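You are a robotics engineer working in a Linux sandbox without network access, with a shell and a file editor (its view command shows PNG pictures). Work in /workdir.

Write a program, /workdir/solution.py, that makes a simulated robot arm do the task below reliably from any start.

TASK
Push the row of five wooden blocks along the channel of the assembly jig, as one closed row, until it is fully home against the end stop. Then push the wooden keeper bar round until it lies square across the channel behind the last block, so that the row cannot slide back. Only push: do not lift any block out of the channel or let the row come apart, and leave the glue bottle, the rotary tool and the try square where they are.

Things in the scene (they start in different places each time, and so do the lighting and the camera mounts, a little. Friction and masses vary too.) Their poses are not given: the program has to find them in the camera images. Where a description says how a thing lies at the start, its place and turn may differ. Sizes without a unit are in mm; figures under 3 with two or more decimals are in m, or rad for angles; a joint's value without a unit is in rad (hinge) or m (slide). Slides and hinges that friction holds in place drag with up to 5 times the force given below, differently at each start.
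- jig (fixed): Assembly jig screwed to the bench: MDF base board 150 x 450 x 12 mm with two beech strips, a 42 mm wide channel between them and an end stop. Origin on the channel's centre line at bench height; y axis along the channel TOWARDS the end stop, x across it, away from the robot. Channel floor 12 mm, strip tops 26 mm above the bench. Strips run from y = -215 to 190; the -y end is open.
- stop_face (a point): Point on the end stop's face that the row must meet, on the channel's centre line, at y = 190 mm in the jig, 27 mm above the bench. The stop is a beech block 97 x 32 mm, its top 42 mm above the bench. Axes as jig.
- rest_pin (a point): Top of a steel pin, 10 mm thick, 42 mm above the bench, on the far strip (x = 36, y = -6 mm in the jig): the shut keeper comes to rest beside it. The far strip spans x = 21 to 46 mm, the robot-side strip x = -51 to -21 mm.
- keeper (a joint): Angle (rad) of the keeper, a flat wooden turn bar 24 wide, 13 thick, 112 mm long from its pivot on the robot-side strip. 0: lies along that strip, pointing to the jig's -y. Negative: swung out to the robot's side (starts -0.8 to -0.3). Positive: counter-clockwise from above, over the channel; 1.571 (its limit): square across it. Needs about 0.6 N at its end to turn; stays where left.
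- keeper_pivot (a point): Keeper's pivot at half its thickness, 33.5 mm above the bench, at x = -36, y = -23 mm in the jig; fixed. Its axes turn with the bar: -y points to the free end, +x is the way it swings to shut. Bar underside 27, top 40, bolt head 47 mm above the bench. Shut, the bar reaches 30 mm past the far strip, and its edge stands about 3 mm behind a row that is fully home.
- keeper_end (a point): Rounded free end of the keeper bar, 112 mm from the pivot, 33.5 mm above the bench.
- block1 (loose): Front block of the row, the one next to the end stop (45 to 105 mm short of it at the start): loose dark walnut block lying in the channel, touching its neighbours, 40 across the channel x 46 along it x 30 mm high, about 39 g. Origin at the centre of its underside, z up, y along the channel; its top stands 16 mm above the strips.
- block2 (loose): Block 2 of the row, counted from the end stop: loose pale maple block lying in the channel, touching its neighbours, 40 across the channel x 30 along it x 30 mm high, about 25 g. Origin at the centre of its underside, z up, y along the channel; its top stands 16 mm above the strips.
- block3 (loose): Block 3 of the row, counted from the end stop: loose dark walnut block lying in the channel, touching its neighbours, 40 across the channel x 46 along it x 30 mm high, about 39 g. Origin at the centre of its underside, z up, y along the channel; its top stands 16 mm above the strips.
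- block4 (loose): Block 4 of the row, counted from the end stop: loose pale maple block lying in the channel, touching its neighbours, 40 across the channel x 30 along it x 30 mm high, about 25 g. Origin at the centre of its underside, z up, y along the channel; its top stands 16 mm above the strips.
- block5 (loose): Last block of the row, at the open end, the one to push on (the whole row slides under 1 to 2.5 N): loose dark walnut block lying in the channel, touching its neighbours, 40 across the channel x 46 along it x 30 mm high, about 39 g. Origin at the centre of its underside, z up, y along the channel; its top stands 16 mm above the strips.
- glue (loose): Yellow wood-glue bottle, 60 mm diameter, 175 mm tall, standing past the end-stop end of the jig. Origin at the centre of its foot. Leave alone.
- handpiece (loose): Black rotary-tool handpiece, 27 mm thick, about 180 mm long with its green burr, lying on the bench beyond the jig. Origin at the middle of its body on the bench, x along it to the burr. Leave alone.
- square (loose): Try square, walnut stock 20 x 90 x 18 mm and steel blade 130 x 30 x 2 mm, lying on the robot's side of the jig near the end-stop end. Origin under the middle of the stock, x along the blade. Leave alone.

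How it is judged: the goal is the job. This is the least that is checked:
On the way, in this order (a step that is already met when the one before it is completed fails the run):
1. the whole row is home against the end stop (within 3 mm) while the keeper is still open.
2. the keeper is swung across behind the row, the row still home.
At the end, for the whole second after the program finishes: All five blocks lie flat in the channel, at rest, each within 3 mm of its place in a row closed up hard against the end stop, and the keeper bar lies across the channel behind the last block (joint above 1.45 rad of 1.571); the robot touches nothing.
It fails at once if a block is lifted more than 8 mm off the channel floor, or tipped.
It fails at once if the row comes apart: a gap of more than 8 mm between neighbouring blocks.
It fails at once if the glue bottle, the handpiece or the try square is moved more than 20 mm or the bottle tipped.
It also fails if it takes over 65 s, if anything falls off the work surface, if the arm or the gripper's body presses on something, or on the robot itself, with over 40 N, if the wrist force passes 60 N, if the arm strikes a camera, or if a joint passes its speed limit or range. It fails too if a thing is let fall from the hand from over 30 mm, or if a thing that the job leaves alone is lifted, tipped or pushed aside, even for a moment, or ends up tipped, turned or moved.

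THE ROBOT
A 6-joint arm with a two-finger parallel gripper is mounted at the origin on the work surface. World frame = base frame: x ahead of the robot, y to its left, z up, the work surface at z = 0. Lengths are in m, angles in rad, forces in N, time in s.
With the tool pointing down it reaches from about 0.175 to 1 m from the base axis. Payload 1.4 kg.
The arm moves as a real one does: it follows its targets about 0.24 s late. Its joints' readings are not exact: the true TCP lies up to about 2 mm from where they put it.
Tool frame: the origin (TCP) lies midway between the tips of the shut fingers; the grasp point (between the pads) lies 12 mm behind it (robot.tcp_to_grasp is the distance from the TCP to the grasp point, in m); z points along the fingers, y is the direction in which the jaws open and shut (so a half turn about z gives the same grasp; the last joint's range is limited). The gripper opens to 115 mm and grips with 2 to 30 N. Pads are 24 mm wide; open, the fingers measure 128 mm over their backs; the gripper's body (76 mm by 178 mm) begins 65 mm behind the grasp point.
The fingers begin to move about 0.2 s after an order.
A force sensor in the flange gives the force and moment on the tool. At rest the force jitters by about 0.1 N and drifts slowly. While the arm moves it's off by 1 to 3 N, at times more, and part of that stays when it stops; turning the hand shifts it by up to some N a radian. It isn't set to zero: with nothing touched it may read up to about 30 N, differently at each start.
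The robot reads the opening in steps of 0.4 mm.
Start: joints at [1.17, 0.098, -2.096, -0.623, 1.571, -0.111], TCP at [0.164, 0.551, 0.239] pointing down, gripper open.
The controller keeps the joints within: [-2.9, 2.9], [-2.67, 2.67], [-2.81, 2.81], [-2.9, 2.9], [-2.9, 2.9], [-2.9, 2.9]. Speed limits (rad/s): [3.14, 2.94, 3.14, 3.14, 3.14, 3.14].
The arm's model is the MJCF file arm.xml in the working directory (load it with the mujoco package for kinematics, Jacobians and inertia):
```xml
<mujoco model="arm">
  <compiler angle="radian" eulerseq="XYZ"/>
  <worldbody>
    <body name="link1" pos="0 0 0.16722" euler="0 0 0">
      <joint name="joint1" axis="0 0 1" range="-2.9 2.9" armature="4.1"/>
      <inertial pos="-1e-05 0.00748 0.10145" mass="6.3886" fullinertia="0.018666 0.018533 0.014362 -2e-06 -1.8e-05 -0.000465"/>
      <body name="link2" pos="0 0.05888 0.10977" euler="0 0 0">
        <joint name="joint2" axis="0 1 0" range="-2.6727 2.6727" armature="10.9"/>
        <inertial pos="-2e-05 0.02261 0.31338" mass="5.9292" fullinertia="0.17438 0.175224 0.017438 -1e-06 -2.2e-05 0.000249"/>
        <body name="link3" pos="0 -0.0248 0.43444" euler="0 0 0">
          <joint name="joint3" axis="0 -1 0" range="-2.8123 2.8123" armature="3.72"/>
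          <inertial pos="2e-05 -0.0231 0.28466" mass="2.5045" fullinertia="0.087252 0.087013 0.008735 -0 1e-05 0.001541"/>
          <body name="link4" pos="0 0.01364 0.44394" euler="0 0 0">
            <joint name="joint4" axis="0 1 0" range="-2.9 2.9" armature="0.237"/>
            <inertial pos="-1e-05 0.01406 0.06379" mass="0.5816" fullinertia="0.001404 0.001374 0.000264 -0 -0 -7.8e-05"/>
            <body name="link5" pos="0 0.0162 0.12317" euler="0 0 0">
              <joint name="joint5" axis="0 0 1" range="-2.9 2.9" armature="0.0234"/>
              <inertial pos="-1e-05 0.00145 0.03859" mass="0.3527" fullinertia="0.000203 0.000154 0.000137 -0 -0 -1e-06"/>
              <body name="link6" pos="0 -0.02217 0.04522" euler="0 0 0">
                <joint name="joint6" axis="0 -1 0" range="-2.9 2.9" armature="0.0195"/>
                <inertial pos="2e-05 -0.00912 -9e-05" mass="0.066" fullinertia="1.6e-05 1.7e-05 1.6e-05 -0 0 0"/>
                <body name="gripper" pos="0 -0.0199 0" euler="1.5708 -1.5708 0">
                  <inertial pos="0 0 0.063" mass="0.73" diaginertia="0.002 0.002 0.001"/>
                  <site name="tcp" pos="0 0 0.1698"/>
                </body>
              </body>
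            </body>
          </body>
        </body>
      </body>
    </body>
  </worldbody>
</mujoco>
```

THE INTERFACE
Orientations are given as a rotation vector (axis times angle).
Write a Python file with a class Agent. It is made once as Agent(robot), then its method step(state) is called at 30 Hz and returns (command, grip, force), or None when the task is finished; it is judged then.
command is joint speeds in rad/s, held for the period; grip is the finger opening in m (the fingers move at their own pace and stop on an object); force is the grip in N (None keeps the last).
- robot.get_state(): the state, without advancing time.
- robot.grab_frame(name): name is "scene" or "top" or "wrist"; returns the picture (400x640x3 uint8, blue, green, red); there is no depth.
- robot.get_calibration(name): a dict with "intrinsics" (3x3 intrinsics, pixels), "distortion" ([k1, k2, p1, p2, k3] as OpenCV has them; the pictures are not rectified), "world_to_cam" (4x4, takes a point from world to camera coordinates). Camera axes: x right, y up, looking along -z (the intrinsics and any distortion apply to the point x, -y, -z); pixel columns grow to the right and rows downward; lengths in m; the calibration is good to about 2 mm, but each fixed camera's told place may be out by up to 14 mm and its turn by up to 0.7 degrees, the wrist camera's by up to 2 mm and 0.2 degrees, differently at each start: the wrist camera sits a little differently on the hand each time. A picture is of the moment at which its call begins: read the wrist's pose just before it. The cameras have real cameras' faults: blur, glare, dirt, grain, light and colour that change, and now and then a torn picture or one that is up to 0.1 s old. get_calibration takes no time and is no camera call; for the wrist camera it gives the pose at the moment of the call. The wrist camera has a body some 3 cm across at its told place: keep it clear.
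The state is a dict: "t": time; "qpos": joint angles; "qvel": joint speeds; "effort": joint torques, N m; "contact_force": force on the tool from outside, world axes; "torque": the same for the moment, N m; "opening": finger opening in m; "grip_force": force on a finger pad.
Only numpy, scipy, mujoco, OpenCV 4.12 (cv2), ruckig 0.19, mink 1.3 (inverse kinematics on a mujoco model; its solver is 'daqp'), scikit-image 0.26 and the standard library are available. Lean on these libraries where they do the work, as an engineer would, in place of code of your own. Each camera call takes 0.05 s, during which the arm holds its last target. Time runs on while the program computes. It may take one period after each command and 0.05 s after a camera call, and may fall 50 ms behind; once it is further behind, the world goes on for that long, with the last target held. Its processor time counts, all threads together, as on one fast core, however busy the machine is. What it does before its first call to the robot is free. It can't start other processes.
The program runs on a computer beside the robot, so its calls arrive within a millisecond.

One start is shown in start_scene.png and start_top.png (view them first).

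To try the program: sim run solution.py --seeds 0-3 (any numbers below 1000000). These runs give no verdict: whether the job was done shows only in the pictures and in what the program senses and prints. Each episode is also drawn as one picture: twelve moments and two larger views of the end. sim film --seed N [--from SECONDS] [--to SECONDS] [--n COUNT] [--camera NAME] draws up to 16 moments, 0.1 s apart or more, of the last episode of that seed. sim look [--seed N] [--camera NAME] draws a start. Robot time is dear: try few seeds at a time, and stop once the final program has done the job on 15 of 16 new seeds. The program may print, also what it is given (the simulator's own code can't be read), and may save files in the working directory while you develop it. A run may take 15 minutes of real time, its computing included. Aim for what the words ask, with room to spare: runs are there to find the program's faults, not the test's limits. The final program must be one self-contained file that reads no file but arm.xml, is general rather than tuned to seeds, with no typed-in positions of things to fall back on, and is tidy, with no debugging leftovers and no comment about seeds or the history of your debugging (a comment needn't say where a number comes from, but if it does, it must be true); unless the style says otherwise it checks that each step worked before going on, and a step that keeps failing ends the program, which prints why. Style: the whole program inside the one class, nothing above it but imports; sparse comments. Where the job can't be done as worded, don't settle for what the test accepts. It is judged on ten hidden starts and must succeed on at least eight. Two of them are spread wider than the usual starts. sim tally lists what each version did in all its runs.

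View /workdir/start_scene.png

View /workdir/start_top.png

```bash
cd /workdir; ls -la; cat arm.xml; sim --help; nproc
```

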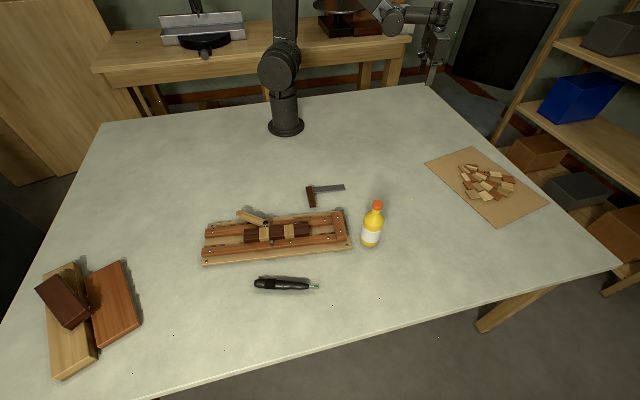

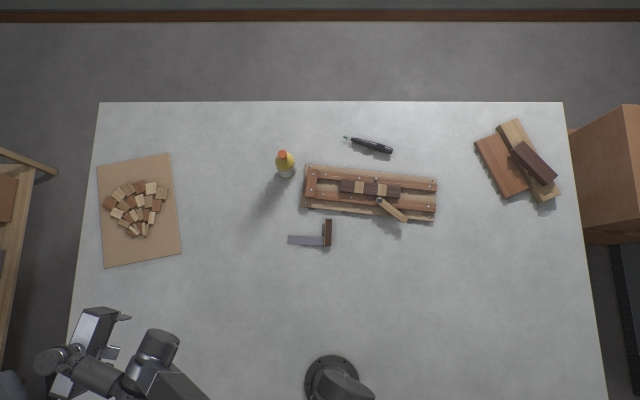

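```text
total 608
drwxr-xr-x  3 agent agent   4096 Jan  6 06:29 .
drwxr-xr-x 23 root  root    4096 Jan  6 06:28 ..
-rw-r--r--  1 agent agent   2087 Jan  1  1970 arm.xml
drwxr-xr-x  2 agent agent   4096 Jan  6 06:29 pics
-rw-r--r--  1 agent agent 320969 Jan  1  1970 start_scene.png
-rw-r--r--  1 agent agent 279041 Jan  1  1970 start_top.png
<mujoco model="arm">
  <compiler angle="radian" eulerseq="XYZ"/>
  <worldbody>
    <body name="link1" pos="0 0 0.16722" euler="0 0 0">
      <joint name="joint1" axis="0 0 1" range="-2.9 2.9" armature="4.1"/>
      <inertial pos="-1e-05 0.00748 0.10145" mass="6.3886" fullinertia="0.018666 0.018533 0.014362 -2e-06 -1.8e-05 -0.000465"/>
      <body name="link2" pos="0 0.05888 0.10977" euler="0 0 0">
        <joint name="joint2" axis="0 1 0" range="-2.6727 2.6727" armature="10.9"/>
        <inertial pos="-2e-05 0.02261 0.31338" mass="5.9292" fullinertia="0.17438 0.175224 0.017438 -1e-06 -2.2e-05 0.000249"/>
        <body name="link3" pos="0 -0.0248 0.43444" euler="0 0 0">
          <joint name="joint3" axis="0 -1 0" range="-2.8123 2.8123" armature="3.72"/>
          <inertial pos="2e-05 -0.0231 0.28466" mass="2.5045" fullinertia="0.087252 0.087013 0.008735 -0 1e-05 0.001541"/>
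          <body name="link4" pos="0 0.01364 0.44394" euler="0 0 0">
            <joint name="joint4" axis="0 1 0" range="-2.9 2.9" armature="0.237"/>
            <inertial pos="-1e-05 0.01406 0.06379" mass="0.5816" fullinertia="0.001404 0.001374 0.000264 -0 -0 -7.8e-05"/>
            <body name="link5" pos="0 0.0162 0.12317" euler="0 0 0">
              <joint name="joint5" axis="0 0 1" range="-2.9 2.9" armature="0.0234"/>
              <inertial pos="-1e-05 0.00145 0.03859" mass="0.3527" fullinertia="0.000203 0.000154 0.000137 -0 -0 -1e-06"/>
              <body name="link6" pos="0 -0.02217 0.04522" euler="0 0 0">
                <joint name="joint6" axis="0 -1 0" range="-2.9 2.9" armature="0.0195"/>
                <inertial pos="2e-05 -0.00912 -9e-05" mass="0.066" fullinertia="1.6e-05 1.7e-05 1.6e-05 -0 0 0"/>
                <body name="gripper" pos="0 -0.0199 0" euler="1.5708 -1.5708 0">
                  <inertial pos="0 0 0.063" mass="0.73" diaginertia="0.002 0.002 0.001"/>
                  <site name="tcp" pos="0 0 0.1698"/>
                </body>
              </body>
            </body>
          </body>
        </body>
      </body>
    </body>
  </worldbody>
</mujoco>usage: sim [-h] {run,look,film,tally} ...

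positional arguments:
  {run,look,film,tally}

options:
  -h, --help            show this help message and exit
4
```

```bash
cd /workdir; sim run -h; sim look -h; sim film -h; sim tally; for s in 1 2 3; do sim look --seed $s --camera top; done; sim look --seed 1 --camera wrist; ls pics
```

```text
usage: sim run [-h] [--seeds SEEDS] [--film] program

positional arguments:
  program

options:
  -h, --help     show this help message and exit
  --seeds SEEDS
  --film
usage: sim look [-h] [--seed SEED] [--camera CAMERA]

options:
  -h, --help       show this help message and exit
  --seed SEED
  --camera CAMERA
usage: sim film [-h] [--seed SEED] [--from START] [--to STOP] [--n N]
                [--camera CAMERA]

options:
  -h, --help       show this help message and exit
  --seed SEED
  --from START
  --to STOP
  --n N
  --camera CAMERA
no runs yet
picture: /workdir/pics/look_1.png
picture: /workdir/pics/look_2.png
picture: /workdir/pics/look_3.png
picture: /workdir/pics/look_4.png
look_1.png
look_2.png
look_3.png
look_4.png
```

```bash
cd /workdir; for s in 4 5 6 7 8 9; do sim look --seed $s --camera top; done; python -c "
import cv2,numpy as np
ims=[cv2.imread(f'pics/look_{i}.png') for i in [1,2,3,5,6,7,8,9,10]]
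print(ims[0].shape)
cv2.imwrite('m.png',np.vstack([np.hstack(ims[i:i+3]) for i in (0,3,6)]))"
```

View /workdir/m.png

View /workdir/pics/look_4.png

```text
picture: /workdir/pics/look_5.png
picture: /workdir/pics/look_6.png
picture: /workdir/pics/look_7.png
picture: /workdir/pics/look_8.png
picture: /workdir/pics/look_9.png
picture: /workdir/pics/look_10.png
(400, 640, 3)
```

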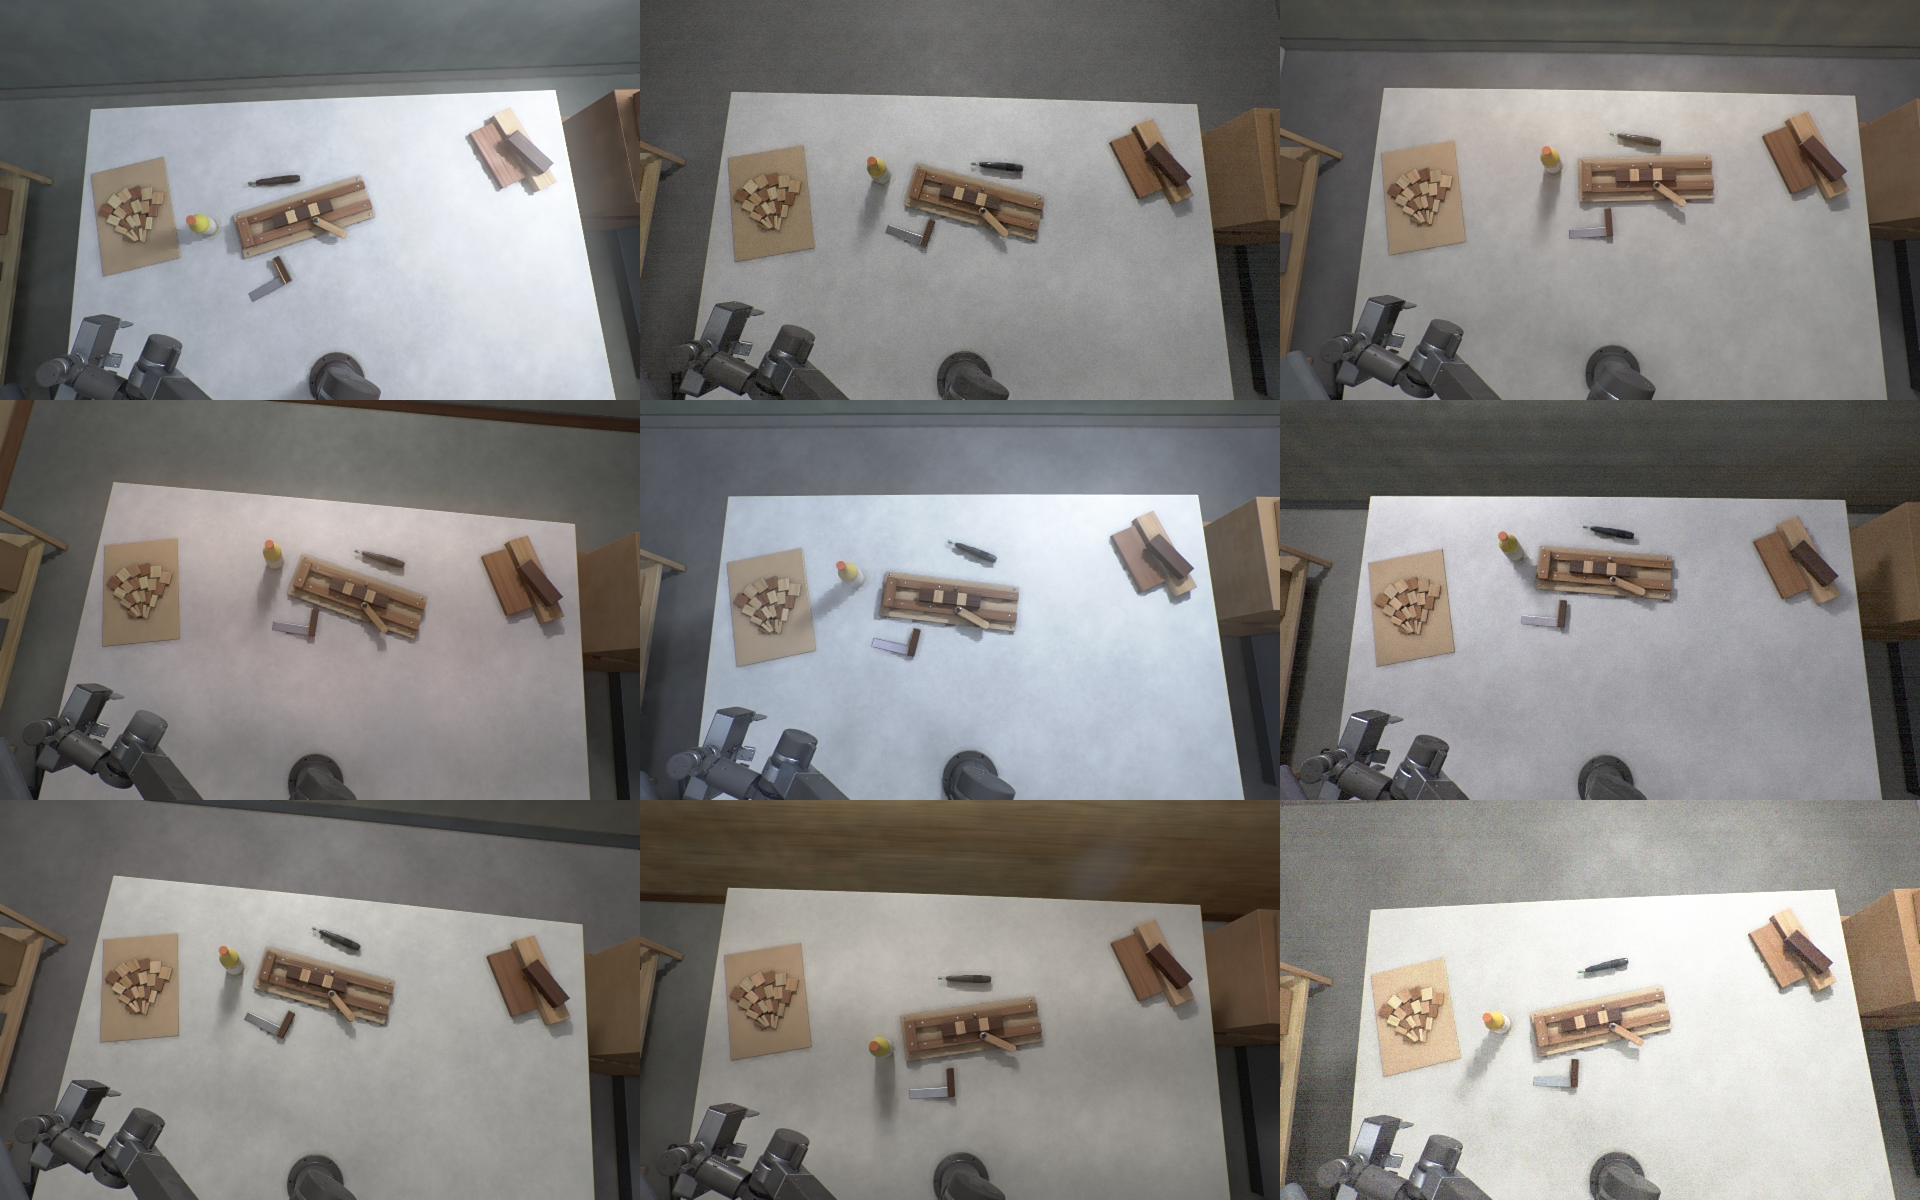

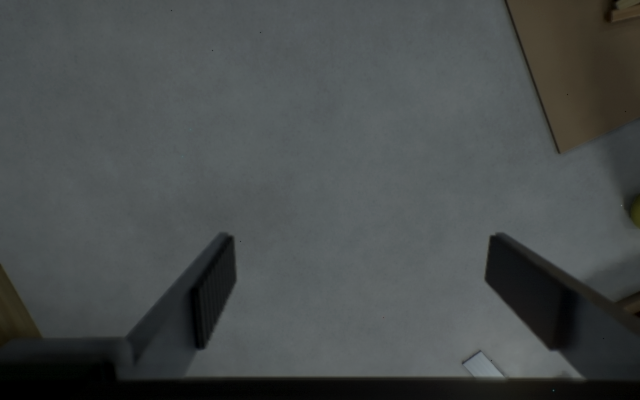

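```bash
cd /workdir; mkdir -p d; cat > probe0.py <<'E'
import numpy as np, pickle, mujoco, time, os
class Agent:
    def __init__(s, robot):
        s.r=robot
        m=mujoco.MjModel.from_xml_path('arm.xml'); d=mujoco.MjData(m)
        st=robot.get_state(); print(st)
        d.qpos[:]=st['qpos']; mujoco.mj_kinematics(m,d)
        T=np.eye(4); T[:3,:3]=d.site_xmat[0].reshape(3,3); T[:3,3]=d.site_xpos[0]
        np.set_printoptions(precision=4,suppress=True)
        print(T)
        out={}
        for n in ['top','scene','wrist']:
            c=robot.get_calibration(n); out[n]=(c,robot.grab_frame(n))
            print(n,c,np.linalg.inv(c['world_to_cam']))
        print(np.linalg.inv(T)@np.linalg.inv(c['world_to_cam']))
        print([a for a in dir(robot) if a[0]!='_'])
        pickle.dump(out,open(f'd/p0_{time.time():.0f}.pkl','wb'))
    def step(s,st): return None
E
sim run probe0.py --seeds 1; ls d
```

```text
seed 1: ran (1.45 s)
  peaks (forces smoothed over 0.04 s; joint_speed as a share of its limit): {'wrist_N': 0.02, 'joint_speed': 0.0}
  printed:
    {'t': 0.0, 'qpos': array([ 1.16960349,  0.09859396, -2.09715347, -0.62245014,  1.57080605,
           -0.11138985]), 'qvel': array([-5.55761246e-05,  1.99192464e-04, -1.19119850e-03,  1.57504023e-03,
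            1.04870787e-03,  1.20742821e-03]), 'effort': array([ 7.69403699e-03, -1.76362308e+01,  1.41198747e+01, -2.28513456e+00,
            5.77846335e-03,  6.69100007e-03]), 'contact_force': array([ 1.14376894, -8.24929103, -3.61783253]), 'torque': array([-0.07934767,  0.03590709, -0.08558345]), 'grip_force': 0.0, 'opening': 0.1152}
    [[ 0.2858  0.9583 -0.001   0.164 ]
     [ 0.9583 -0.2858 -0.0023  0.5503]
     [-0.0025 -0.0003 -1.      0.2373]
     [ 0.      0.      0.      1.    ]]
    top {'intrinsics': array([[362.55  ,   0.    , 317.875 ],
           [  0.    , 362.05  , 199.6333],
           [  0.    ,   0.    ,   1.    ]]), 'distortion': array([-0.0553,  0.0612, -0.0003,  0.0012, -0.0208]), 'world_to_cam': array([[-0.0411, -0.999 , -0.0145,  0.0749],
           [ 0.9786, -0.0432,  0.201 , -0.5497],
           [-0.2014, -0.0059,  0.9795, -1.1058],
           [ 0.    ,  0.    ,  0.    ,  1.    ]])} [[-0.0411  0.9786 -0.2014  0.3183]
     [-0.999  -0.0432 -0.0059  0.0445]
     [-0.0145  0.201   0.9795  1.1947]
     [ 0.      0.      0.      1.    ]]
    scene {'intrinsics': array([[274.5926,   0.    , 319.5   ],
           [  0.    , 274.5926, 199.5   ],
           [  0.    ,   0.    ,   1.    ]]), 'distortion': array([-0.0091,  0.0116,  0.    ,  0.    ,  0.    ]), 'world_to_cam': array([[ 0.3414,  0.9398,  0.0108, -0.2373],
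           [-0.7156,  0.2525,  0.6512,  0.356 ],
           [ 0.6093, -0.2301,  0.7588, -1.2501],
           [ 0.    ,  0.    ,  0.    ,  1.    ]])} [[ 0.3414 -0.7156  0.6093  1.0975]
     [ 0.9398  0.2525 -0.2301 -0.1545]
     [ 0.0108  0.6512  0.7588  0.7193]
     [ 0.      0.      0.      1.    ]]
    wrist {'intrinsics': array([[352.4444,   0.    , 319.1667],
           [  0.    , 352.4444, 194.3889],
           [  0.    ,   0.    ,   1.    ]]), 'distortion': array([0.0232, 0.    , 0.    , 0.    , 0.    ]), 'world_to_cam': array([[ 0.9584, -0.2856, -0.0003,  0.0203],
           [ 0.2759,  0.9261, -0.2573, -0.5201],
           [ 0.0738,  0.2465,  0.9663, -0.5385],
           [ 0.    ,  0.    ,  0.    ,  1.    ]])} [[ 0.9584  0.2759  0.0738  0.1637]
     [-0.2856  0.9261  0.2465  0.6203]
     [-0.0003 -0.2573  0.9663  0.3865]
     [ 0.      0.      0.      1.    ]]
    [[ 0.0002  0.967   0.2549  0.0666]
     [ 1.     -0.0002 -0.0001 -0.0203]
     [-0.      0.2549 -0.967  -0.1494]
     [ 0.      0.      0.      1.    ]]
    ['PlanningError', 'get_calibration', 'get_state', 'grab_frame', 'tcp_to_grasp']
1 run
p0_1799216995.pkl
```

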